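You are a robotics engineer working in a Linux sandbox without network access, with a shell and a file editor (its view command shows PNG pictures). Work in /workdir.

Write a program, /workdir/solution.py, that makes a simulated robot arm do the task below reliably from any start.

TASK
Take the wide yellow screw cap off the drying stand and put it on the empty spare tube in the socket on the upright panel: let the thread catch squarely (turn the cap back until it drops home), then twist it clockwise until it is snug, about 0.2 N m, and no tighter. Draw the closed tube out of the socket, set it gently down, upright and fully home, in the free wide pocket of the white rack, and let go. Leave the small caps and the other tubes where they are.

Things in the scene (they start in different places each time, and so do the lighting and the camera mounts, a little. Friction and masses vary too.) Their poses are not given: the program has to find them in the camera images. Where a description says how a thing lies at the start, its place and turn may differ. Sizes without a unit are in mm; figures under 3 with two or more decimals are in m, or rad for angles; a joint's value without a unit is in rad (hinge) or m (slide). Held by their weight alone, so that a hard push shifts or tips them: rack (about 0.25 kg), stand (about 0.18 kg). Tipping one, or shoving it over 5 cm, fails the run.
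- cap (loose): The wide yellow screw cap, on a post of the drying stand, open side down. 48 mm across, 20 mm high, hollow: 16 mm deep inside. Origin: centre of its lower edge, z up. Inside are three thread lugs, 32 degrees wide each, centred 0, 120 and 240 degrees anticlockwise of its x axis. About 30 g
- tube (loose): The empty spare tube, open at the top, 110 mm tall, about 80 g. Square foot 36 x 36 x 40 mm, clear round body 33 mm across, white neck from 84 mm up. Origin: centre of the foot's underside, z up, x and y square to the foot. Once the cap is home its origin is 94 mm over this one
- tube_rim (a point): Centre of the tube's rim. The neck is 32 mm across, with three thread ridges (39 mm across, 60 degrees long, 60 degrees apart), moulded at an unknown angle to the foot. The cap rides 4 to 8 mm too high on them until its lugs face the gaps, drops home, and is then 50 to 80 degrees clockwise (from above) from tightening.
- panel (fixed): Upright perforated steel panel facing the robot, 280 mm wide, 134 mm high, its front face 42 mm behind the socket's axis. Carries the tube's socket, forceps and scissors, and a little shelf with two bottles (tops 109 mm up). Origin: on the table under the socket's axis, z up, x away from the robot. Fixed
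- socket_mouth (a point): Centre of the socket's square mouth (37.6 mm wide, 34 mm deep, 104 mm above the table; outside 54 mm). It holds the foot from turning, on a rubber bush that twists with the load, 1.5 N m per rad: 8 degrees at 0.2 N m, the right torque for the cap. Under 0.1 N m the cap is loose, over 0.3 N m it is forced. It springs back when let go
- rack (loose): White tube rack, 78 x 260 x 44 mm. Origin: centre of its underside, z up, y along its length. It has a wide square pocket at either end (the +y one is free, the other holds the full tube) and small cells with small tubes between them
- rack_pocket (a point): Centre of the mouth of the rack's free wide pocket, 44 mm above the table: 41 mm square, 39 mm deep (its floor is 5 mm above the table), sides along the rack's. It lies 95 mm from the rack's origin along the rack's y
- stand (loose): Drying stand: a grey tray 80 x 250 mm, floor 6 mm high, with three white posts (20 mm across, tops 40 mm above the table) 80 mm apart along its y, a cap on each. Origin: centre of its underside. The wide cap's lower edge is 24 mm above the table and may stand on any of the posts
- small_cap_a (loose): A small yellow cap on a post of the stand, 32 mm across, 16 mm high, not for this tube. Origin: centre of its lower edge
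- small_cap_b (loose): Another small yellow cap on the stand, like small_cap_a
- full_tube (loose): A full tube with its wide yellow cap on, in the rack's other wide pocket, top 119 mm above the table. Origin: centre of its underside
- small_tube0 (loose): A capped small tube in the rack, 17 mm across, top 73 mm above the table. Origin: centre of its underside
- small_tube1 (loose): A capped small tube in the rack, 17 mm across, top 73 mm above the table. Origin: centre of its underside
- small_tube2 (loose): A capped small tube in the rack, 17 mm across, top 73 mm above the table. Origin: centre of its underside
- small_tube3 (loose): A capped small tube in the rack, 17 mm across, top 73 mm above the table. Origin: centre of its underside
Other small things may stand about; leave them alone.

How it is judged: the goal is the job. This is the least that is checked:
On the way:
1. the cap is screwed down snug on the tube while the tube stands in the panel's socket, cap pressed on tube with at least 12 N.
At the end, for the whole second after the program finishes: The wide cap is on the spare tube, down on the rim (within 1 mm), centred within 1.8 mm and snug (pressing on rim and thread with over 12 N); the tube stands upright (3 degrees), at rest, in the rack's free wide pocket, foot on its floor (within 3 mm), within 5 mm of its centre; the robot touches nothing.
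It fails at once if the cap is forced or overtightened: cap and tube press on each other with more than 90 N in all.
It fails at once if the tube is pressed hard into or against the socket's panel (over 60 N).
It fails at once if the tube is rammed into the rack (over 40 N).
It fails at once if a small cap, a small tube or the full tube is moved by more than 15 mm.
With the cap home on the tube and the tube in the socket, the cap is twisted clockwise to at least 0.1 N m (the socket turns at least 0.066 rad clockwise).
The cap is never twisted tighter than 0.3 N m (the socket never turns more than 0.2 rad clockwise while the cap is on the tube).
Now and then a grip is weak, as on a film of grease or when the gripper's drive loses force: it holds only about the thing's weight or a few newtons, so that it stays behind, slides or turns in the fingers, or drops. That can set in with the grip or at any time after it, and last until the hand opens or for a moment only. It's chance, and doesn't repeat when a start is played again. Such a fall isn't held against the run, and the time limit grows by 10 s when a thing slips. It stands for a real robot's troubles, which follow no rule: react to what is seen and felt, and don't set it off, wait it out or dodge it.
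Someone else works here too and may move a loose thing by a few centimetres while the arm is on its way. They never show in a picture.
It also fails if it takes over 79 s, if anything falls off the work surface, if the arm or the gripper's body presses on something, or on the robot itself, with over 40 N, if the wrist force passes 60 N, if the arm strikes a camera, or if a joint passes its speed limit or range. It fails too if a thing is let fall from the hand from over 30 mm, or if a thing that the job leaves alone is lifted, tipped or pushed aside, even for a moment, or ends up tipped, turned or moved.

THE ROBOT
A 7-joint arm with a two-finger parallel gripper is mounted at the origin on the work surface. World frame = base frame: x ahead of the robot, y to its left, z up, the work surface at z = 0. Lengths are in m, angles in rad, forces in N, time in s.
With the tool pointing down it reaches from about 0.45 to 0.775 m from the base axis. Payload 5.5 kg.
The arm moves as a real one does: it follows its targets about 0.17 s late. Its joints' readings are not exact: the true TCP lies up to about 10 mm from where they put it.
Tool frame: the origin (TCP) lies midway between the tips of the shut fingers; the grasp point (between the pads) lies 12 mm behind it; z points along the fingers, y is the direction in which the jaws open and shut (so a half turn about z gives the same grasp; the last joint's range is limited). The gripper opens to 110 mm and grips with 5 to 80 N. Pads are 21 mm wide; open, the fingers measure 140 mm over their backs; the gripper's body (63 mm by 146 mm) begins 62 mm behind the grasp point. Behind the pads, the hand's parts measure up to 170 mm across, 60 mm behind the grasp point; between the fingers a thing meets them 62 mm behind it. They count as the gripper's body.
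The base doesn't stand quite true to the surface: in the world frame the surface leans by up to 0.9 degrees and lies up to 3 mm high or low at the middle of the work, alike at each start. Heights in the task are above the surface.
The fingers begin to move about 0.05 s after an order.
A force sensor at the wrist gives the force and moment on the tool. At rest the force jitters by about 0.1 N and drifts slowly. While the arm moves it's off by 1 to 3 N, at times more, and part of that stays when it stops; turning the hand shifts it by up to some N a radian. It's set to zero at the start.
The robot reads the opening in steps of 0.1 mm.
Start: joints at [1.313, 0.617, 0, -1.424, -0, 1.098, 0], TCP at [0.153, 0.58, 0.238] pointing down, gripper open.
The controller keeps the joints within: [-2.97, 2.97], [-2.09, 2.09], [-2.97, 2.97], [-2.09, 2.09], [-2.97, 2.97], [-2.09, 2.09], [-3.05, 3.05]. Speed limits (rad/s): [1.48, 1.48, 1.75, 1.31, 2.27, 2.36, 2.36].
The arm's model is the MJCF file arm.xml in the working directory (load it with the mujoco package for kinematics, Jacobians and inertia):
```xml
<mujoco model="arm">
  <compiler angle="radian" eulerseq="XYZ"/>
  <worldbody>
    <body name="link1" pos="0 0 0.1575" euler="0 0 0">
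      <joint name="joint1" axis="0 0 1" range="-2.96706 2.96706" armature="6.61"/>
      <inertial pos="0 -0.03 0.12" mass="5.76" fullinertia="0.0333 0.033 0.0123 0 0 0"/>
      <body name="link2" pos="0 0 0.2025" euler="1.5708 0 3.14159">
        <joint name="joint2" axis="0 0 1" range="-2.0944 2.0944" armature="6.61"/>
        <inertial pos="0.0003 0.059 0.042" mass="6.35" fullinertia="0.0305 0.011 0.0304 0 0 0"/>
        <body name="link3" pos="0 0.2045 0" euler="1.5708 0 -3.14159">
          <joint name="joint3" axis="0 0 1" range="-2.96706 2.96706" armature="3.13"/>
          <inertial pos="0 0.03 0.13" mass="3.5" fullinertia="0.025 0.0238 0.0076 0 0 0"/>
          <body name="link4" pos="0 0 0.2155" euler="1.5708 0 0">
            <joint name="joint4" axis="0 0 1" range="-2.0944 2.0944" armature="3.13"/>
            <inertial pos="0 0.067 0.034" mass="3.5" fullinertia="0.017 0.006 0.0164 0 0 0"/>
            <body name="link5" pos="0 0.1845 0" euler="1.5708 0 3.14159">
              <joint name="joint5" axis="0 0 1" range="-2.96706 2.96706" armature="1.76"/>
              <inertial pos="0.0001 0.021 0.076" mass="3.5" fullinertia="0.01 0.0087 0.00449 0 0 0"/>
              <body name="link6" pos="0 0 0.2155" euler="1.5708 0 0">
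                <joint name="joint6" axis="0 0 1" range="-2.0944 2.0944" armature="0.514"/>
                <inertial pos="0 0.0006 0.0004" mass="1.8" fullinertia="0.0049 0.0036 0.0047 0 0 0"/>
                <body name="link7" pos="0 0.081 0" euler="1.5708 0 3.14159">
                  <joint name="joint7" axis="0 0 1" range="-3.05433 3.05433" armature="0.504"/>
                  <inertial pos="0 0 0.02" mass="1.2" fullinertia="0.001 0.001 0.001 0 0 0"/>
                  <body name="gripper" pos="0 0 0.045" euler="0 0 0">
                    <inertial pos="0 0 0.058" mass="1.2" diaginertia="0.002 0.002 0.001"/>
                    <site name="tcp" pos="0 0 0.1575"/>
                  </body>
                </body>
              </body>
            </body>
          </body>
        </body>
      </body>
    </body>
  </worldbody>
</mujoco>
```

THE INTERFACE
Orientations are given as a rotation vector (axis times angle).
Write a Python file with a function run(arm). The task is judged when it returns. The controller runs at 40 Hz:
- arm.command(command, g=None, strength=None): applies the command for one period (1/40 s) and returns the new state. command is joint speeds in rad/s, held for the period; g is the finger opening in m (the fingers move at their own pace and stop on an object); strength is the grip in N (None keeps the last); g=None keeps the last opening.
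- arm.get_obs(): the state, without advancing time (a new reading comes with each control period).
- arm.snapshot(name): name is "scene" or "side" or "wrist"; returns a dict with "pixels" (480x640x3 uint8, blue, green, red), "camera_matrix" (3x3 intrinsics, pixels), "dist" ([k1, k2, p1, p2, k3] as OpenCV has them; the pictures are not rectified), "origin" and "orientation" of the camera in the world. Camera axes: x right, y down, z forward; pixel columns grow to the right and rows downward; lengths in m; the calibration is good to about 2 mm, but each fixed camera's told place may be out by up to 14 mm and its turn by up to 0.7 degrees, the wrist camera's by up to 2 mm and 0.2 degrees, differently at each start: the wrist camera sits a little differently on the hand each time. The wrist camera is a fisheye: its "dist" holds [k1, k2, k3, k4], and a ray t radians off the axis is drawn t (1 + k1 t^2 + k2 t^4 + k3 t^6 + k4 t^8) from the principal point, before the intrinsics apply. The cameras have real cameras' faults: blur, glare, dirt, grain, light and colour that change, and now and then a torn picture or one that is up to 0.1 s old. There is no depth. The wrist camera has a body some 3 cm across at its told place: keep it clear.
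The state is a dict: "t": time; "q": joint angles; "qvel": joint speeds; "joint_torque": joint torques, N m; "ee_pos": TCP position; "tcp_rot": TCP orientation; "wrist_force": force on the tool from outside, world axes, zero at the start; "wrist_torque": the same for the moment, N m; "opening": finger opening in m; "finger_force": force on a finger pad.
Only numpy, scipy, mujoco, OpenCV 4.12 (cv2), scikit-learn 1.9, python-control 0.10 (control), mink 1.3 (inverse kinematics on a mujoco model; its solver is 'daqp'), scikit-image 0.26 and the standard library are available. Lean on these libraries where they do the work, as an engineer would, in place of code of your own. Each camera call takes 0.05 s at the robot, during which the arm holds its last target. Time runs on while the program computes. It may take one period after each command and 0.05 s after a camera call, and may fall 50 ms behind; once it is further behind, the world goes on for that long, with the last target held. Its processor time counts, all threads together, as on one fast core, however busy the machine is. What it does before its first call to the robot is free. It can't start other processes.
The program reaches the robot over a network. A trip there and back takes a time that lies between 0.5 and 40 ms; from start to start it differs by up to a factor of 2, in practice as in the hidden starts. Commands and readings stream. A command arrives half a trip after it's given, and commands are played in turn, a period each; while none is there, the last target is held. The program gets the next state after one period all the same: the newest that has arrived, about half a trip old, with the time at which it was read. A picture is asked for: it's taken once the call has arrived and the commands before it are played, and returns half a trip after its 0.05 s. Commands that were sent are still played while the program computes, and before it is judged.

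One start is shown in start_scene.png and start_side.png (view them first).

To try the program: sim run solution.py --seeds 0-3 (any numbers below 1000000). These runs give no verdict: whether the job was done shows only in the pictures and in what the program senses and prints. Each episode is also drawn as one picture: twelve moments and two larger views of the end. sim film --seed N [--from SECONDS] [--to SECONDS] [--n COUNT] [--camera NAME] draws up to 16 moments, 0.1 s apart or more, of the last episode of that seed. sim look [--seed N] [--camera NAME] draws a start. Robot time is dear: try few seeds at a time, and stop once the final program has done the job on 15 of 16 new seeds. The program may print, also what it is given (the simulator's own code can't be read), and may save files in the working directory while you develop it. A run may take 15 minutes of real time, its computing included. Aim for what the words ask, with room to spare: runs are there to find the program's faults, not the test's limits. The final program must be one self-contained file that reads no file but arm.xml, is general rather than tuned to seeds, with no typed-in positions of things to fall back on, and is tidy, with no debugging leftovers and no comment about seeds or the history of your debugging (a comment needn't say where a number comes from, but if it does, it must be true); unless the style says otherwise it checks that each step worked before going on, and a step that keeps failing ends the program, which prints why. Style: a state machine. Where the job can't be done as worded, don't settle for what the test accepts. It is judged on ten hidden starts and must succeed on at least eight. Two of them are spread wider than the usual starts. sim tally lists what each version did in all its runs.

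```bash
cd /workdir; ls -la; sim --help; nproc; python -V
```

View /workdir/start_scene.png

View /workdir/start_side.png

```text
total 900
drwxr-xr-x  3 agent agent   4096 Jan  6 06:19 .
drwxr-xr-x 23 root  root    4096 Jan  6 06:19 ..
-rw-r--r--  1 agent agent   2241 Jan  1  1970 arm.xml
drwxr-xr-x  2 agent agent   4096 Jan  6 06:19 pics
-rw-r--r--  1 agent agent 389213 Jan  1  1970 start_scene.png
-rw-r--r--  1 agent agent 509116 Jan  1  1970 start_side.png
usage: sim [-h] {run,look,film,tally} ...

positional arguments:
  {run,look,film,tally}

options:
  -h, --help            show this help message and exit
4
Python 3.13.15
```

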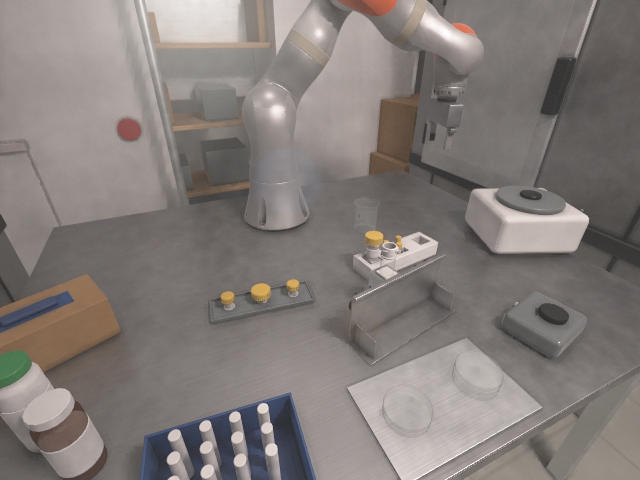

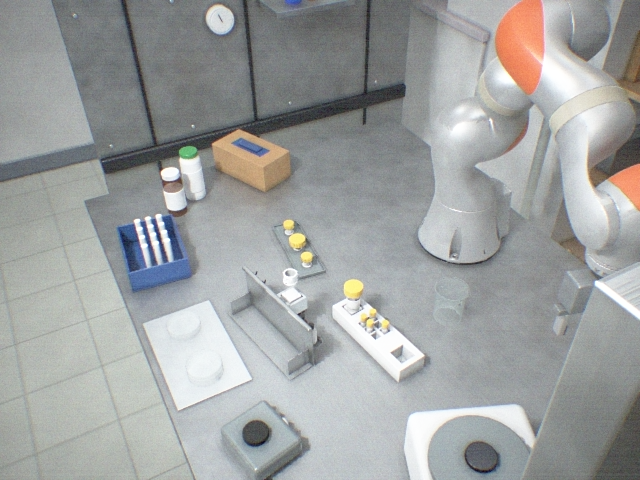

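```bash
cd /workdir; ls pics; for c in run look film tally; do sim $c --help; done; sim tally; cat arm.xml | head -5; which sim; pip list 2>/dev/null
```

```text
usage: sim run [-h] [--seeds SEEDS] [--film] program

positional arguments:
  program

options:
  -h, --help     show this help message and exit
  --seeds SEEDS
  --film
usage: sim look [-h] [--seed SEED] [--camera CAMERA]

options:
  -h, --help       show this help message and exit
  --seed SEED
  --camera CAMERA
usage: sim film [-h] [--seed SEED] [--from START] [--to STOP] [--n N]
                [--camera CAMERA]

options:
  -h, --help       show this help message and exit
  --seed SEED
  --from START
  --to STOP
  --n N
  --camera CAMERA
usage: sim tally [-h] [program]

positional arguments:
  program

options:
  -h, --help  show this help message and exit
no runs yet
<mujoco model="arm">
  <compiler angle="radian" eulerseq="XYZ"/>
  <worldbody>
    <body name="link1" pos="0 0 0.1575" euler="0 0 0">
      <joint name="joint1" axis="0 0 1" range="-2.96706 2.96706" armature="6.61"/>
/bin/sim
```

```bash
cd /workdir; for s in 0 1 2 3 4 5; do sim look --seed $s --camera side; done; sim look --seed 0 --camera wrist; sim look --seed 1 --camera scene; ls pics
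```

```text
picture: /workdir/pics/look_1.png
picture: /workdir/pics/look_2.png
picture: /workdir/pics/look_3.png
picture: /workdir/pics/look_4.png
picture: /workdir/pics/look_5.png
picture: /workdir/pics/look_6.png
picture: /workdir/pics/look_7.png
picture: /workdir/pics/look_8.png
look_1.png
look_2.png
look_3.png
look_4.png
look_5.png
look_6.png
look_7.png
look_8.png
```

```bash
cd /workdir; cat > mont.py <<'E'
import cv2,sys,numpy as np
def mont(ims,n):
    h=max(i.shape[0] for i in ims);w=max(i.shape[1] for i in ims)
    ims=[cv2.copyMakeBorder(i,0,h-i.shape[0],0,w-i.shape[1],0) for i in ims]
    while len(ims)%n: ims.append(ims[0]*0)
    return np.vstack([np.hstack(ims[i:i+n]) for i in range(0,len(ims),n)])
if __name__=='__main__':
    cv2.imwrite(sys.argv[1],mont([cv2.imread(f) for f in sys.argv[3:]],int(sys.argv[2])))
E
python mont.py m.png 3 pics/look_*.png
```

View /workdir/m.png

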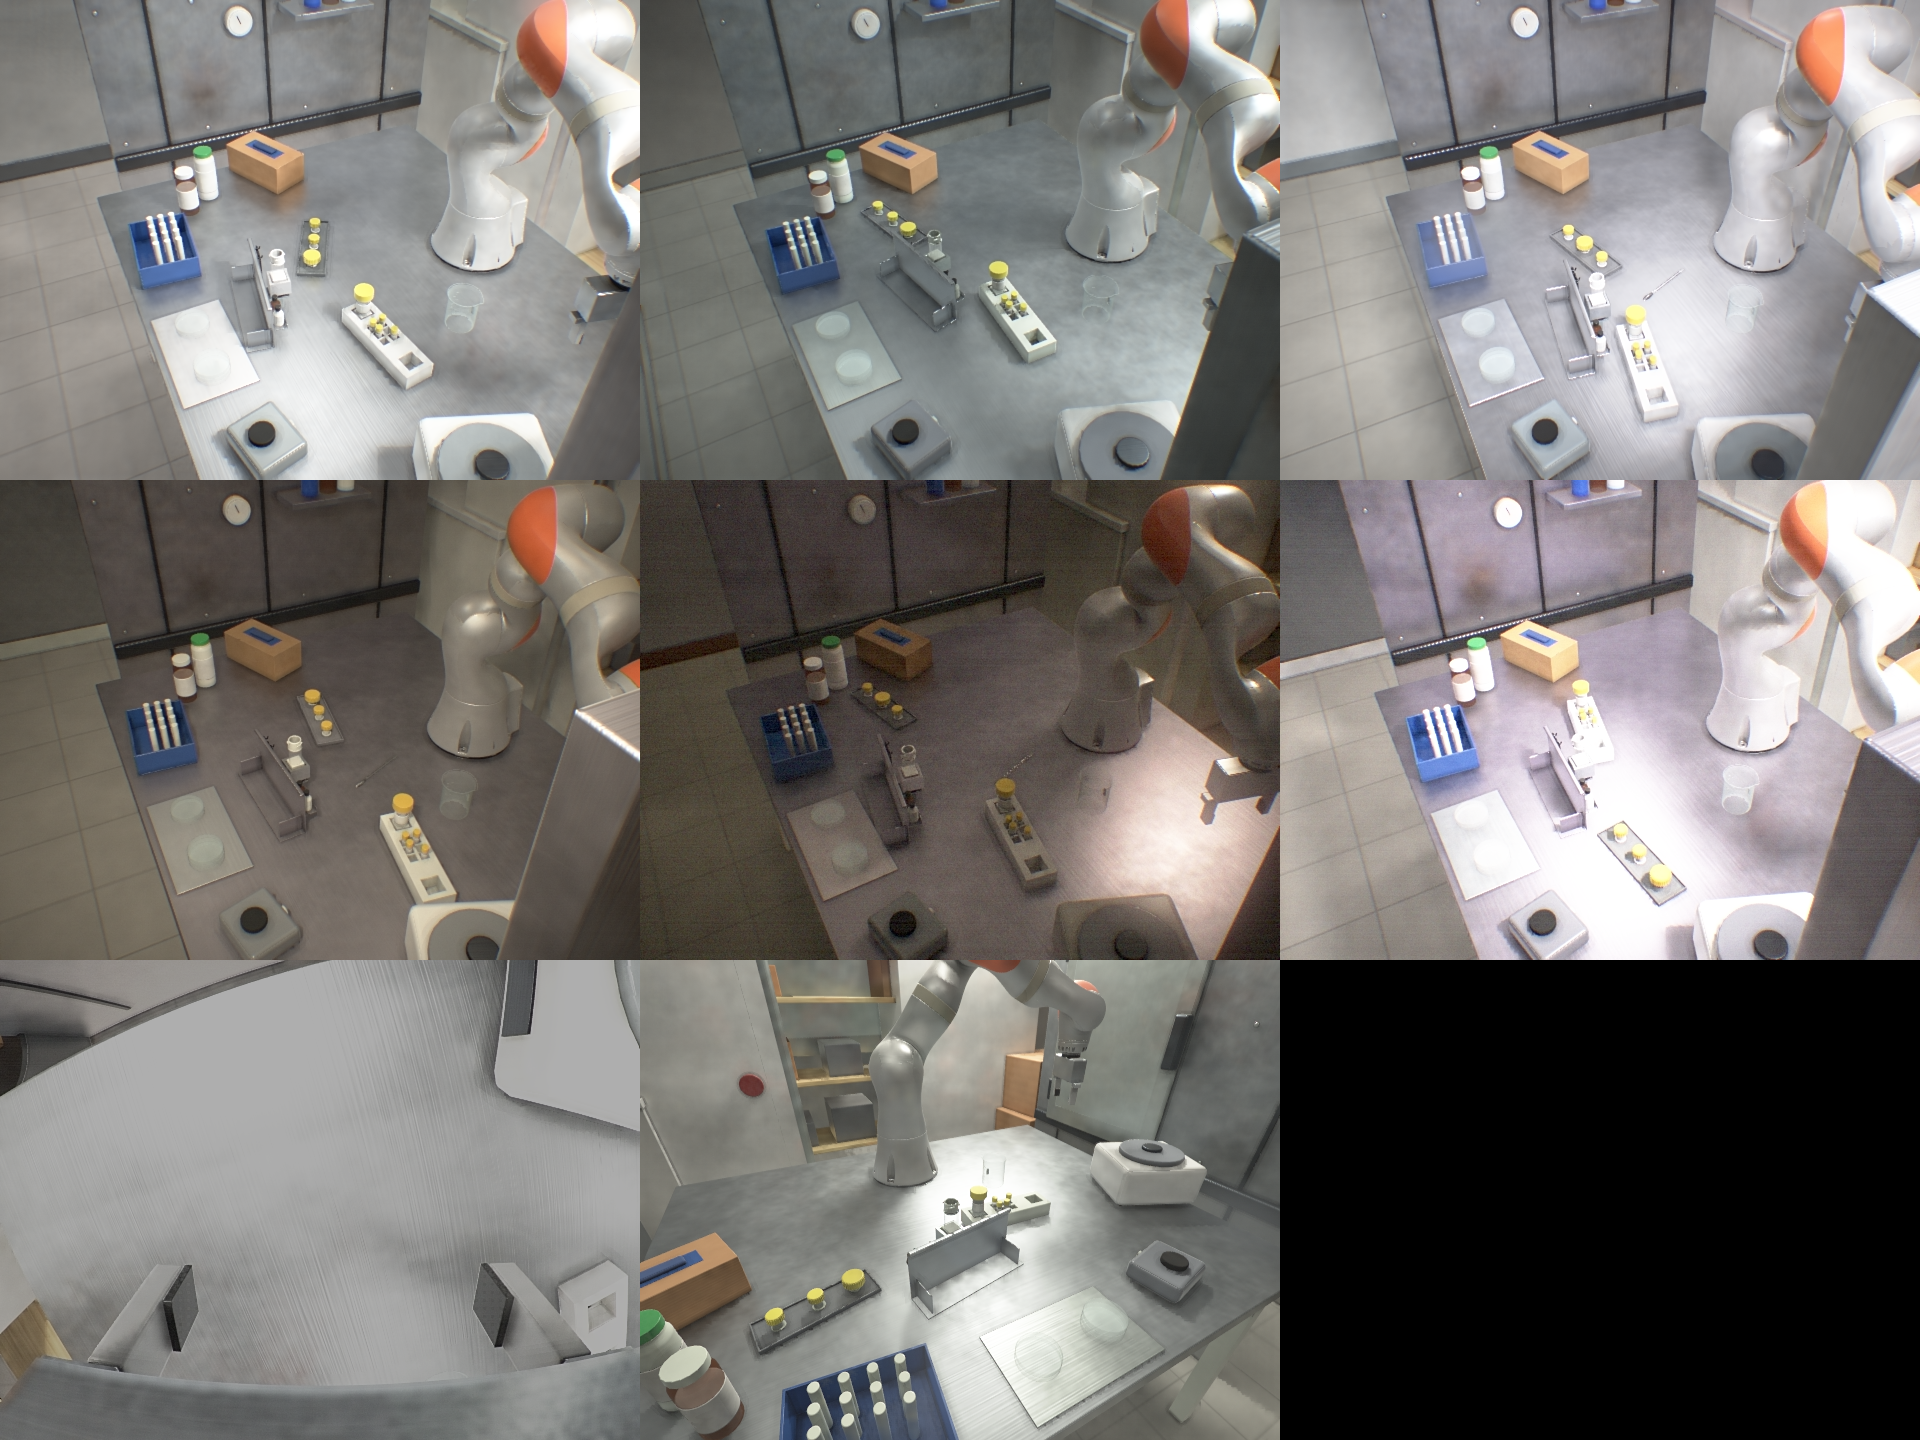

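```bash
cd /workdir; mkdir -p d; cat > p0.py <<'E'
import numpy as np,pickle,time,os
from scipy.spatial.transform import Rotation as Rot
np.set_printoptions(precision=4,suppress=True,linewidth=150)
def run(arm):
    o=arm.get_obs(); print(o)
    out={}
    for n in ('scene','side','wrist'):
        s=arm.snapshot(n); out[n]=s
        print(n,{k:v for k,v in s.items() if k!='pixels'},arm.get_obs()['t'])
    R=Rot.from_rotvec(o['tcp_rot']).as_matrix()
    print(R); print(R.T@(s['origin']-o['ee_pos'])); print(R.T@Rot.from_rotvec(s['orientation']).as_matrix())
    pickle.dump(out,open('d/p0.pkl','wb'))
    print(os.getcwd(),os.environ.keys())
    for i in range(30):
        o=arm.command([0.3 if i<10 else 0,0,0,0,0,0,0.5 if i<10 else 0],g=0.0)
        print(round(o['t'],4),o['q'][[0,6]],o['opening'],o['finger_force'],o['wrist_force'],o['wrist_torque'])
    for i in range(20): o=arm.command([0]*7,g=0.0)
    out['shut']=arm.snapshot('wrist');print(o)
    pickle.dump(out,open('d/p0.pkl','wb'))
E
sed -i 's/,os.environ.keys()//' p0.py; time sim run p0.py --seeds 0
```

```text
seed 0: ran (2.75 s)
  peaks (forces smoothed over 0.04 s; joint_speed as a share of its limit): {'wrist_N': 2.35, 'joint_speed': 0.19}
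  printed:
    {'t': 0.0, 'q': array([ 1.313 ,  0.6173,  0.    , -1.4244,  0.    ,  1.0983,  0.    ]), 'qvel': array([-0.0022, -0.0009, -0.0017, -0.0001,  0.0009,  0.0033,  0.0004]), 'joint_torque': array([  0.6407, -60.0611,  -0.2348,  24.6679,  -0.6256,   0.0183,   0.0181]), 'ee_pos': array([0.153 , 0.5802, 0.2375]), 'tcp_rot': array([-1.9167,  2.4876,  0.0015]), 'wrist_force': array([0., 0., 0.]), 'wrist_torque': array([-0.0017, -0.0011, -0.0026]), 'finger_force': 0.0, 'opening': 0.11053199999999999}
    scene {'camera_matrix': array([[336.7111,   0.    , 319.5   ],
           [  0.    , 336.7111, 239.5   ],
           [  0.    ,   0.    ,   1.    ]]), 'dist': array([ 0.003 , -0.0001,  0.    ,  0.    ,  0.    ]), 'origin': array([ 1.0988, -0.3174,  0.6148]), 'orientation': array([-1.8847, -1.2005,  0.6337])} 0.05
    side {'camera_matrix': array([[600.9,   0. , 331.6],
           [  0. , 600.9, 251.7],
           [  0. ,   0. ,   1. ]]), 'dist': array([0.0297, 0.    , 0.    , 0.    , 0.    ]), 'origin': array([1.008 , 1.0613, 1.1077]), 'orientation': array([-0.6085, -2.5935,  1.2268])} 0.1
    wrist {'camera_matrix': array([[419.3,   0. , 319.5],
           [  0. , 419. , 239.5],
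           [  0. ,   0. ,   1. ]]), 'dist': array([-0.012,  0.   ,  0.   ,  0.   ]), 'origin': array([0.1678, 0.6591, 0.3756]), 'orientation': array([ 2.8094, -0.3625, -0.0567])} 0.15
    [[-0.255  -0.967   0.0004]
     [-0.967   0.255   0.0016]
     [-0.0016  0.     -1.    ]]
    [-0.0802  0.0058 -0.1379]
    [[-0.0012  0.9516  0.3074]
     [-1.     -0.0011 -0.0004]
     [-0.0001 -0.3074  0.9516]]
    /workdir
    0.175 [1.313 0.   ] 0.11053199999999999 0.0 [0.0032 0.0625 0.0441] [ 0.0018 -0.0078 -0.0001]
    0.2 [1.3131 0.0001] 0.11053199999999999 0.0 [ 0.2196 -0.0063 -0.0745] [-0.0022 -0.0173  0.0066]
    0.225 [1.3135 0.001 ] 0.107482 0.0 [ 2.0122 -0.379  -0.0993] [-0.0382 -0.1242  0.0068]
    0.25 [1.3149 0.0036] 0.101382 0.0 [ 3.0066 -0.49   -0.1332] [-0.0446 -0.1739  0.0025]
    0.275 [1.3175 0.0081] 0.093452 0.0 [ 2.7717 -1.378  -0.3889] [-0.0579 -0.1653  0.0017]
    0.3 [1.3211 0.0143] 0.084546 0.0 [ 1.7697 -0.3953  0.6009] [-0.0451 -0.1212 -0.0072]
    0.325 [1.3257 0.0219] 0.074908 0.0 [ 1.7557 -0.2353  0.7029] [-0.0409 -0.107   0.0004]
    0.35 [1.3309 0.0307] 0.065026 0.0 [1.335  1.7249 1.0384] [-0.0111 -0.0806  0.0061]
    0.375 [1.3368 0.0404] 0.054778 0.0 [-0.1147  1.3049  1.819 ] [-0.0051 -0.0625  0.0023]
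    0.4 [1.3431 0.0507] 0.04453 0.0 [-0.4308 -0.0729  0.8259] [-0.0114 -0.0535  0.0063]
    0.425 [1.3497 0.0616] 0.034159999999999996 0.0 [-0.4949 -0.26    1.3553] [ 0.0058 -0.0323 -0.0034]
    0.45 [1.3565 0.0729] 0.023667999999999998 0.0 [0.5194 0.3652 0.95  ] [ 0.0004  0.0071 -0.0002]
    0.475 [1.363  0.0836] 0.014274 0.0 [-1.0323  0.1636 -0.2918] [ 0.0299  0.1103 -0.0041]
    0.5 [1.3687 0.0928] 0.008418 0.0 [-2.5994  0.7996  0.4463] [ 0.0441  0.1627 -0.0087]
    0.525 [1.3734 0.1003] 0.0050019999999999995 0.0 [-2.4693  0.7735 -1.4378] [0.0359 0.1619 0.    ]
    0.55 [1.3771 0.1062] 0.002928 0.0 [-2.168   0.8617 -1.1156] [0.0321 0.1323 0.0046]
    0.575 [1.3799 0.1108] 0.0017079999999999999 0.0 [-2.4025  1.1873 -0.9256] [ 0.0292  0.1048 -0.0042]
    0.6 [1.382  0.1143] 0.000976 0.0 [-1.6841  0.2581 -0.278 ] [ 0.0119  0.076  -0.0011]
    0.625 [1.3836 0.117 ] 0.00061 0.0 [-1.2783  0.4112 -0.3998] [ 0.0105  0.0542 -0.0001]
    0.65 [1.3847 0.119 ] 0.000488 0.0 [-0.6911  0.6975  0.0338] [ 0.0049  0.0364 -0.0025]
    0.675 [1.3856 0.1205] 0.000488 0.0 [-0.9566  0.2884  0.1493] [ 0.0094  0.0292 -0.0016]
    0.7 [1.3862 0.1217] 0.000488 0.0 [-0.6763  0.1067 -0.0423] [ 0.01    0.019  -0.0009]
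    0.725 [1.3867 0.1225] 0.000488 0.0 [-0.4656 -0.19   -0.2069] [0.0011 0.0084 0.0027]
    0.75 [1.387  0.1232] 0.000488 0.0 [-0.4217 -0.0253  0.0493] [ 0.0106  0.0072 -0.0001]
    0.775 [1.3873 0.1236] 0.000488 0.0 [-0.343   0.2054  0.0221] [0.0104 0.012  0.0003]
    0.8 [1.3875 0.124 ] 0.000488 0.0 [-0.1648  0.2916 -0.1855] [0.0055 0.0077 0.0033]
    0.825 [1.3876 0.1243] 0.000488 0.0 [-0.1209  0.1181 -0.0322] [0.0054 0.0079 0.0086]
    0.85 [1.3877 0.1244] 0.000488 0.0 [ 0.0976  0.0255 -0.0007] [ 0.0074 -0.0035  0.0061]
    0.875 [1.3878 0.1246] 0.000488 0.0 [ 0.0978  0.1749 -0.0951] [ 0.0008 -0.0013 -0.0025]
    0.9 [1.3878 0.1247] 0.000488 0.0 [ 0.0465  0.0928 -0.0978] [ 0.0027 -0.0025  0.0032]
    {'t': 1.4, 'q': array([ 1.388 ,  0.6173, -0.    , -1.4244, -0.    ,  1.0983,  0.125 ]), 'qvel': array([-0.0007, -0.0001, -0.0022,  0.0014,  0.0012,  0.0002, -0.0007]), 'joint_torque': array([  0.6473, -60.0335,  -0.2728,  24.7068,  -0.6305,   0.0266,   0.0006]), 'ee_pos': array([0.1091, 0.59  , 0.2375]), 'tcp_rot': array([-1.854 ,  2.5348,  0.0017]), 'wrist_force': array([ 0.2281,  0.1683, -0.163 ]), 'wrist_torque': array([ 0.0045, -0.0102,  0.0034]), 'finger_force': 0.0, 'opening': 0.000488}
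seed 0 drawn, picture: /workdir/pics/film_1_0.png
1 run

real	0m4.545s
user	0m0.026s
sys	0m0.004s
```

```bash
cd /workdir; cat > t.py <<'E'
import pickle,numpy as np,cv2
from scipy.spatial.transform import Rotation as Rot
d=pickle.load(open('d/p0.pkl','rb'));s=d['side']
def bp(u,v,z):
    p=cv2.undistortPoints(np.array([[[u,v]]],float),s['camera_matrix'],s['dist'])[0,0]
    r=Rot.from_rotvec(s['orientation']).apply([*p,1]);return (s['origin']+r*(z-s['origin'][2])/r[2]).round(3)
for u,v in [(277,255),(295,236),(317,278),(294,260),(268,270),(303,255),(290,272)]: print('rim',bp(u,v,.18))
for u,v in [(312,256),(268,227),(304,241),(312,215),(242,218),(296,395)]: print('cap',bp(u,v,.044))
for u,v in [(409,359),(395,337),(378,393),(433,405),(396,384)]: print('pocket',bp(u,v,.044))
cv2.imwrite('m.png',np.hstack([d['wrist']['pixels'],d['shut']['pixels']]))
E
python t.py
```

View /workdir/pics/film_1_0.png

```text
rim [0.612 0.004 0.18 ]
rim [ 0.542 -0.046  0.18 ]
rim [0.561 0.122 0.18 ]
rim [0.582 0.039 0.18 ]
rim [0.652 0.046 0.18 ]
rim [0.555 0.032 0.18 ]
rim [0.608 0.075 0.18 ]
cap [ 0.468 -0.105  0.044]
cap [ 0.527 -0.282  0.044]
cap [ 0.46  -0.175  0.044]
cap [ 0.385 -0.28   0.044]
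cap [ 0.58  -0.358  0.044]
cap [0.7   0.306 0.044]
pocket [0.426 0.329 0.044]
pocket [0.419 0.256 0.044]
pocket [0.538 0.38  0.044]
pocket [0.449 0.459 0.044]
pocket [0.49  0.377 0.044]
```

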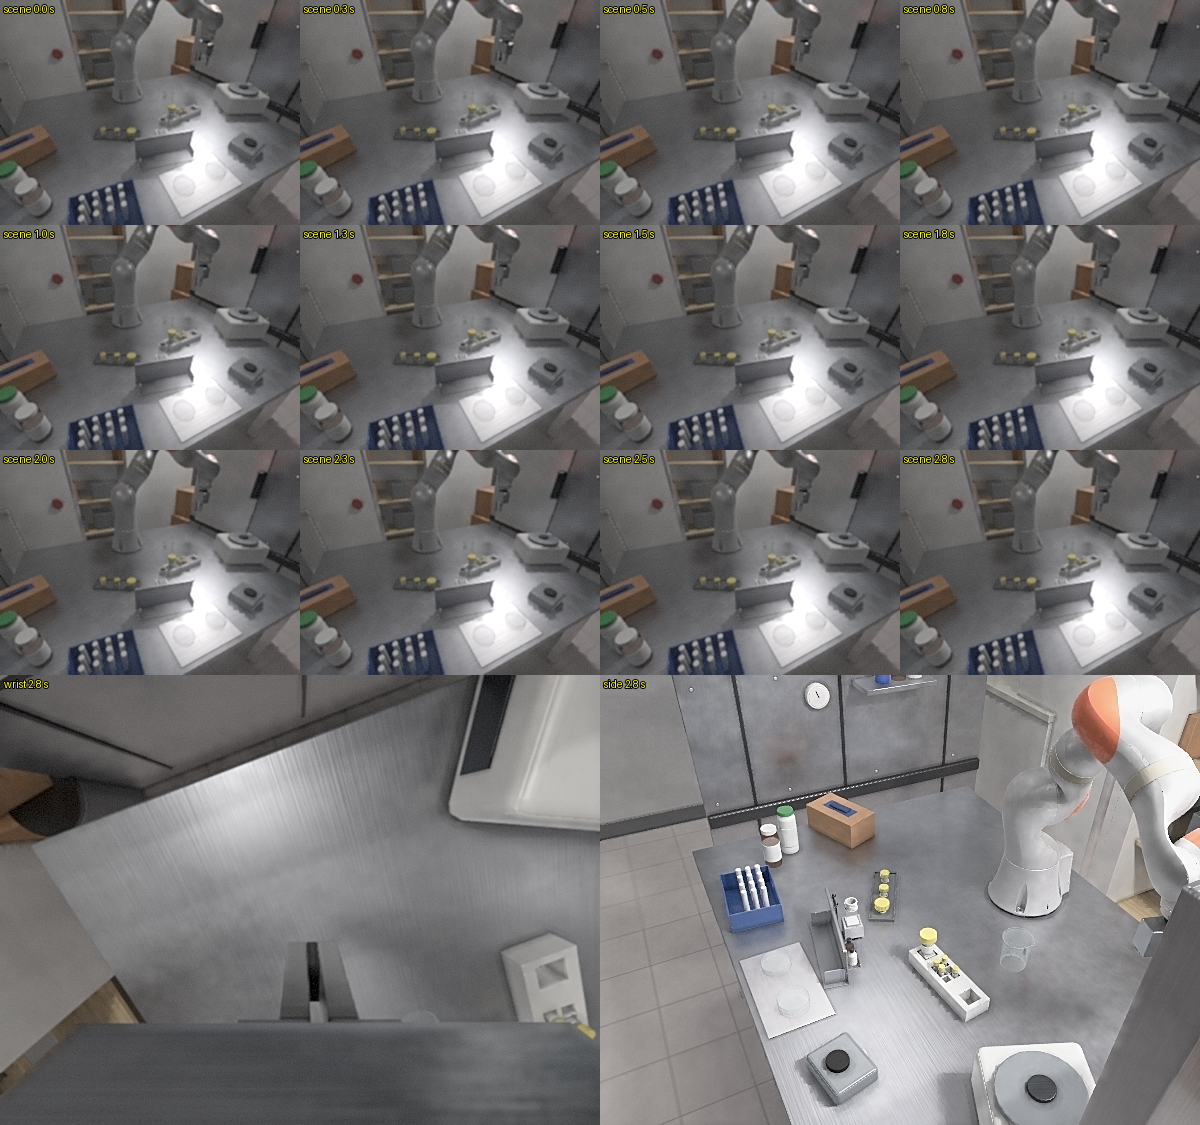

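```bash
cd /workdir; cat > motion.py <<'E'
import numpy as np, mujoco, cv2
from scipy.spatial.transform import Rotation as Rot
DT = 1 / 40
Q_MAX = np.array([2.97, 2.09, 2.97, 2.09, 2.97, 2.09, 3.05])
QD_MAX = np.array([1.48, 1.48, 1.75, 1.31, 2.27, 2.36, 2.36])
def rot_z(a):
    c, s = np.cos(a), np.sin(a)
    return np.array([[c, -s, 0], [s, c, 0], [0, 0, 1.0]])
def down(yaw):
    return rot_z(yaw) @ np.diag([-1.0, 1, -1])
class Robot:
    def __init__(self, arm):
        self.model = mujoco.MjModel.from_xml_path("arm.xml"); self.data = mujoco.MjData(self.model)
        self.arm = arm; self.obs = arm.get_obs(); self.q = np.array(self.obs['q']); self.log=[]
    def fk(self, q):
        self.data.qpos[:] = q; mujoco.mj_kinematics(self.model, self.data)
        return self.data.site_xpos[0].copy(), self.data.site_xmat[0].reshape(3, 3).copy()
    def ik(self, p, R, q):
        q=q.copy(); J=np.zeros((6,7)); use=[0,1,3,4,5,6]
        for _ in range(50):
            p0,R0=self.fk(q); e=np.r_[p-p0,Rot.from_matrix(R@R0.T).as_rotvec()]
            if np.abs(e).max()<1e-6: break
            mujoco.mj_comPos(self.model,self.data); mujoco.mj_jacSite(self.model,self.data,J[:3],J[3:],0)
            d=np.linalg.solve(J[:,use],e); q[use]+=d*min(1,0.3/np.abs(d).max())
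        return q
    def step(self,q,**k):
        v=(q-self.q)/DT; self.q=q; self.obs=self.arm.command(v,**k); self.log.append((q,self.obs))
    def move(self,p,yaw):
        q1=self.ik(np.array(p),down(yaw),self.q); q0=self.q
        T=max(0.6,(1.9*np.abs(q1-q0)/(0.8*QD_MAX)).max()); n=int(T/DT)+1
        for i in range(1,n+1):
            s=i/n; self.step(q0+(q1-q0)*s**3*(10-15*s+6*s*s))
        for i in range(16): self.step(q1)
E
(cat motion.py; cat <<'E'
import pickle,time
def run(arm):
    r=Robot(arm); out=[]
    def snap(n):
        s=arm.snapshot(n); s['obs']=arm.get_obs(); s['name']=n; out.append(s)
        if n=='wrist':
            o=s['obs'];R=Rot.from_rotvec(o['tcp_rot']); print(np.round(R.inv().apply(s['origin']-o['ee_pos'])*1e3,2),np.round((R.inv()*Rot.from_rotvec(s['orientation'])).as_rotvec(),4),o['wrist_force'].round(2),o['wrist_torque'].round(3),np.round((o['ee_pos']-r.fk(r.q)[0])*1e3,2))
    snap('scene');snap('side');snap('wrist')
    for p,y in [((.5,.3,.36),.5),((.55,0,.36),0),((.5,-.25,.30),-.4),((.58,.03,.26),0),((.58,.03,.26),1.5),((.58,.03,.26),-1.5),((.48,.3,.16),.3)]:
        r.move(p,y); snap('wrist')
    pickle.dump((out,r.log),open('d/sv_%d.pkl'%(time.time()*1000),'wb'))
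E
) > p1.py; time sim run p1.py --seeds 0-5; ls d
```

```text
seed 0: ran (14.21 s)
  peaks (forces smoothed over 0.04 s; joint_speed as a share of its limit): {'wrist_N': 5.14, 'joint_speed': 0.78}
  printed:
    [ -80.25    5.82 -137.92] [-0.2451  0.2455 -1.558 ] [-0.    0.06 -0.03] [-0.001 -0.002  0.004] [ 0. -0. -0.]
    [ -80.25    5.86 -137.9 ] [-0.2451  0.2455 -1.5581] [ 1.37 -0.47 -0.35] [-0.019 -0.065  0.011] [-0.03  0.06 -0.01]
    [ -80.26    5.9  -137.92] [-0.2451  0.2455 -1.5581] [ 1.66 -1.51 -0.39] [-0.054 -0.084  0.021] [0.01 0.1  0.  ]
    [ -80.25    5.92 -137.95] [-0.2451  0.2455 -1.5581] [ 1.37 -2.13 -0.22] [-0.086 -0.073  0.023] [0.04 0.11 0.02]
    [ -80.25    5.73 -137.93] [-0.2451  0.2455 -1.5579] [ 1.57 -1.6   0.03] [-0.061 -0.071  0.019] [-0.01 -0.09  0.02]
    [ -80.25    5.81 -137.92] [-0.2451  0.2454 -1.5579] [-0.18  0.07 -0.17] [-0.005 -0.02  -0.001] [-0. -0.  0.]
    [ -80.25    5.83 -137.93] [-0.2451  0.2454 -1.558 ] [-0.11 -3.69  0.13] [-0.134 -0.011  0.03 ] [-0.01 -0.   -0.01]
    [ -80.26    5.78 -137.94] [-0.2451  0.2454 -1.5578] [ 1.5  -1.01  0.  ] [-0.036 -0.069  0.012] [ 0.01 -0.03  0.01]
seed 1: ran (14.21 s)
  peaks (forces smoothed over 0.04 s; joint_speed as a share of its limit): {'wrist_N': 5.14, 'joint_speed': 0.78}
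  printed:
    [ -80.25    5.81 -137.93] [-0.2451  0.2454 -1.558 ] [0.03 0.02 0.  ] [0.006 0.    0.008] [0. 0. 0.]
    [ -80.25    5.87 -137.91] [-0.2451  0.2455 -1.5581] [-0.87  0.02  0.17] [ 0.001 -0.019 -0.003] [-0.02  0.06 -0.01]
    [ -80.26    5.9  -137.93] [-0.2451  0.2455 -1.5581] [-1.41  0.25  0.08] [-0.    -0.015  0.005] [0.02 0.09 0.  ]
    [ -80.25    5.92 -137.94] [-0.2451  0.2455 -1.5581] [-1.73  0.63  0.04] [-0.011 -0.014  0.015] [0.05 0.1  0.03]
    [ -80.25    5.72 -137.93] [-0.2451  0.2454 -1.5579] [-1.51  0.16  0.02] [ 0.008 -0.015  0.001] [-0.   -0.1   0.02]
    [ -80.25    5.81 -137.92] [-0.2451  0.2454 -1.5579] [-0.1   0.12  0.18] [-0.004 -0.026  0.002] [ 0.   -0.01  0.01]
    [ -80.25    5.82 -137.92] [-0.2451  0.2455 -1.558 ] [-1.45  1.77  0.09] [ 0.006 -0.014  0.032] [ 0.   -0.    0.01]
    [ -80.26    5.77 -137.93] [-0.2451  0.2454 -1.5578] [-1.1   0.05  0.15] [ 0.003 -0.002  0.001] [ 0.02 -0.02  0.02]
seed 2: ran (14.21 s)
  peaks (forces smoothed over 0.04 s; joint_speed as a share of its limit): {'wrist_N': 5.15, 'joint_speed': 0.78}
  printed:
    [ -80.25    5.81 -137.92] [-0.2451  0.2455 -1.558 ] [-0.03  0.01  0.01] [-0.01   0.005  0.009] [0. 0. 0.]
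    [ -80.25    5.87 -137.91] [-0.2451  0.2455 -1.5581] [-0.43 -0.38 -0.27] [-0.004 -0.026  0.01 ] [-0.02  0.05 -0.02]
    [ -80.26    5.9  -137.92] [-0.2451  0.2455 -1.5581] [-0.39 -0.5  -0.09] [-0.006 -0.028  0.011] [0.01 0.09 0.01]
    [ -80.25    5.93 -137.94] [-0.2451  0.2455 -1.5581] [-0.65 -0.23  0.25] [-0.014 -0.031  0.005] [0.04 0.1  0.03]
    [ -80.25    5.72 -137.94] [-0.2451  0.2454 -1.5579] [-0.58 -0.42  0.07] [ 0.002 -0.027  0.009] [-0.01 -0.1   0.01]
    [ -80.25    5.81 -137.92] [-0.2451  0.2454 -1.5579] [-0.04  0.06  0.06] [-0.008 -0.025 -0.002] [ 0.   -0.01 -0.  ]
    [ -80.25    5.82 -137.92] [-0.2451  0.2455 -1.558 ] [-0.63 -0.06 -0.05] [-0.001 -0.024 -0.004] [ 0.01 -0.01  0.  ]
    [ -80.26    5.78 -137.93] [-0.2451  0.2454 -1.5578] [-0.41 -0.47  0.13] [ 0.009 -0.009  0.011] [ 0.02 -0.03  0.02]
seed 3: ran (14.21 s)
  peaks (forces smoothed over 0.04 s; joint_speed as a share of its limit): {'wrist_N': 5.14, 'joint_speed': 0.78}
  printed:
    [ -80.25    5.82 -137.92] [-0.2451  0.2455 -1.558 ] [ 0.   -0.01 -0.04] [-0.009  0.009  0.002] [0. 0. 0.]
    [ -80.25    5.87 -137.9 ] [-0.2451  0.2455 -1.5581] [-0.23 -0.46 -0.24] [ 0.006 -0.013  0.003] [-0.02  0.05 -0.01]
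    [ -80.26    5.91 -137.92] [-0.2451  0.2455 -1.5581] [ 0.06 -0.34 -0.4 ] [-0.015 -0.025  0.004] [0.02 0.09 0.01]
    [ -80.25    5.93 -137.95] [-0.2451  0.2455 -1.5581] [-0.28 -0.7  -0.23] [-0.028 -0.02   0.006] [0.04 0.09 0.02]
    [ -80.25    5.73 -137.93] [-0.2451  0.2454 -1.5579] [ 0.12 -0.54 -0.31] [-0.011 -0.028 -0.001] [-0.   -0.1   0.02]
    [ -80.25    5.81 -137.92] [-0.2451  0.2454 -1.5579] [-0.28 -0.29 -0.44] [-0.005 -0.02  -0.002] [ 0. -0.  0.]
    [ -80.24    5.82 -137.92] [-0.2451  0.2455 -1.558 ] [-0.38 -0.78 -0.37] [-0.022 -0.017  0.007] [-0.   -0.01 -0.  ]
    [ -80.26    5.78 -137.93] [-0.2451  0.2454 -1.5578] [ 0.01 -0.41 -0.42] [-0.006 -0.013  0.011] [ 0.02 -0.03  0.01]
seed 4: ran (14.21 s)
  peaks (forces smoothed over 0.04 s; joint_speed as a share of its limit): {'wrist_N': 5.14, 'joint_speed': 0.78}
  printed:
    [ -80.25    5.82 -137.93] [-0.2451  0.2454 -1.558 ] [ 0.04 -0.    0.07] [ 0.007 -0.001 -0.001] [ 0.   -0.01 -0.01]
    [ -80.25    5.87 -137.91] [-0.2451  0.2455 -1.5581] [ 0.05  0.78 -0.23] [ 0.019 -0.016  0.004] [-0.03  0.05 -0.02]
    [ -80.26    5.91 -137.92] [-0.2451  0.2455 -1.5581] [0.13 1.29 0.16] [ 0.033 -0.024  0.004] [0.01 0.08 0.  ]
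    [ -80.25    5.94 -137.94] [-0.2451  0.2455 -1.5581] [ 0.54  1.31 -0.  ] [ 0.019 -0.044  0.013] [0.04 0.09 0.03]
    [ -80.24    5.72 -137.93] [-0.2451  0.2454 -1.5579] [0.29 1.31 0.  ] [ 0.029 -0.034  0.014] [-0.   -0.1   0.01]
    [ -80.25    5.8  -137.92] [-0.2451  0.2454 -1.5579] [0.37 0.07 0.04] [-0.012 -0.035 -0.001] [-0.  0. -0.]
    [ -80.25    5.82 -137.92] [-0.2451  0.2455 -1.558 ] [1.28 1.38 0.  ] [ 0.035 -0.057  0.022] [-0.  0.  0.]
    [ -80.26    5.78 -137.93] [-0.2451  0.2454 -1.5578] [0.02 0.76 0.2 ] [ 0.027 -0.019  0.003] [ 0.02 -0.03  0.01]
seed 5: ran (14.21 s)
  peaks (forces smoothed over 0.04 s; joint_speed as a share of its limit): {'wrist_N': 5.14, 'joint_speed': 0.78}
  printed:
    [ -80.25    5.81 -137.91] [-0.2451  0.2455 -1.558 ] [-0.04 -0.06  0.04] [-0.001 -0.001 -0.003] [0.   0.   0.01]
    [ -80.25    5.88 -137.91] [-0.2451  0.2455 -1.5581] [ 0.7  -0.22 -0.12] [-0.009 -0.052  0.01 ] [-0.02  0.05 -0.01]
    [ -80.26    5.91 -137.92] [-0.2451  0.2455 -1.5581] [ 1.09 -0.55  0.06] [-0.033 -0.086  0.029] [0.02 0.08 0.01]
    [ -80.25    5.93 -137.94] [-0.2451  0.2455 -1.5581] [ 1.18 -0.81 -0.03] [-0.053 -0.084  0.038] [0.05 0.1  0.03]
    [ -80.25    5.73 -137.93] [-0.2451  0.2454 -1.5579] [ 1.08 -0.91 -0.44] [-0.04  -0.082  0.024] [ 0.   -0.1   0.02]
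    [ -80.25    5.81 -137.92] [-0.2451  0.2454 -1.5579] [-0.1  -0.28 -0.12] [-0.031 -0.009 -0.011] [0. 0. 0.]
    [ -80.25    5.82 -137.92] [-0.2451  0.2455 -1.558 ] [ 0.88 -1.46  0.22] [-0.099 -0.076  0.074] [ 0. -0.  0.]
    [ -80.26    5.77 -137.92] [-0.2451  0.2454 -1.5578] [ 0.82 -0.32  0.03] [-0.022 -0.062  0.005] [ 0.02 -0.02  0.02]
seed 0 drawn, picture: /workdir/pics/film_7_0.png
seed 1 drawn, picture: /workdir/pics/film_7_1.png
seed 2 drawn, picture: /workdir/pics/film_7_2.png
seed 3 drawn, picture: /workdir/pics/film_7_3.png
seed 4 drawn, picture: /workdir/pics/film_7_4.png
seed 5 drawn, picture: /workdir/pics/film_7_5.png
6 run
p0.pkl
sv_1799216542744.pkl
sv_1799216543369.pkl
sv_1799216543480.pkl
sv_1799216543510.pkl
sv_1799216552692.pkl
sv_1799216553432.pkl

real	0m25.415s
user	0m0.020s
sys	0m0.006s
```

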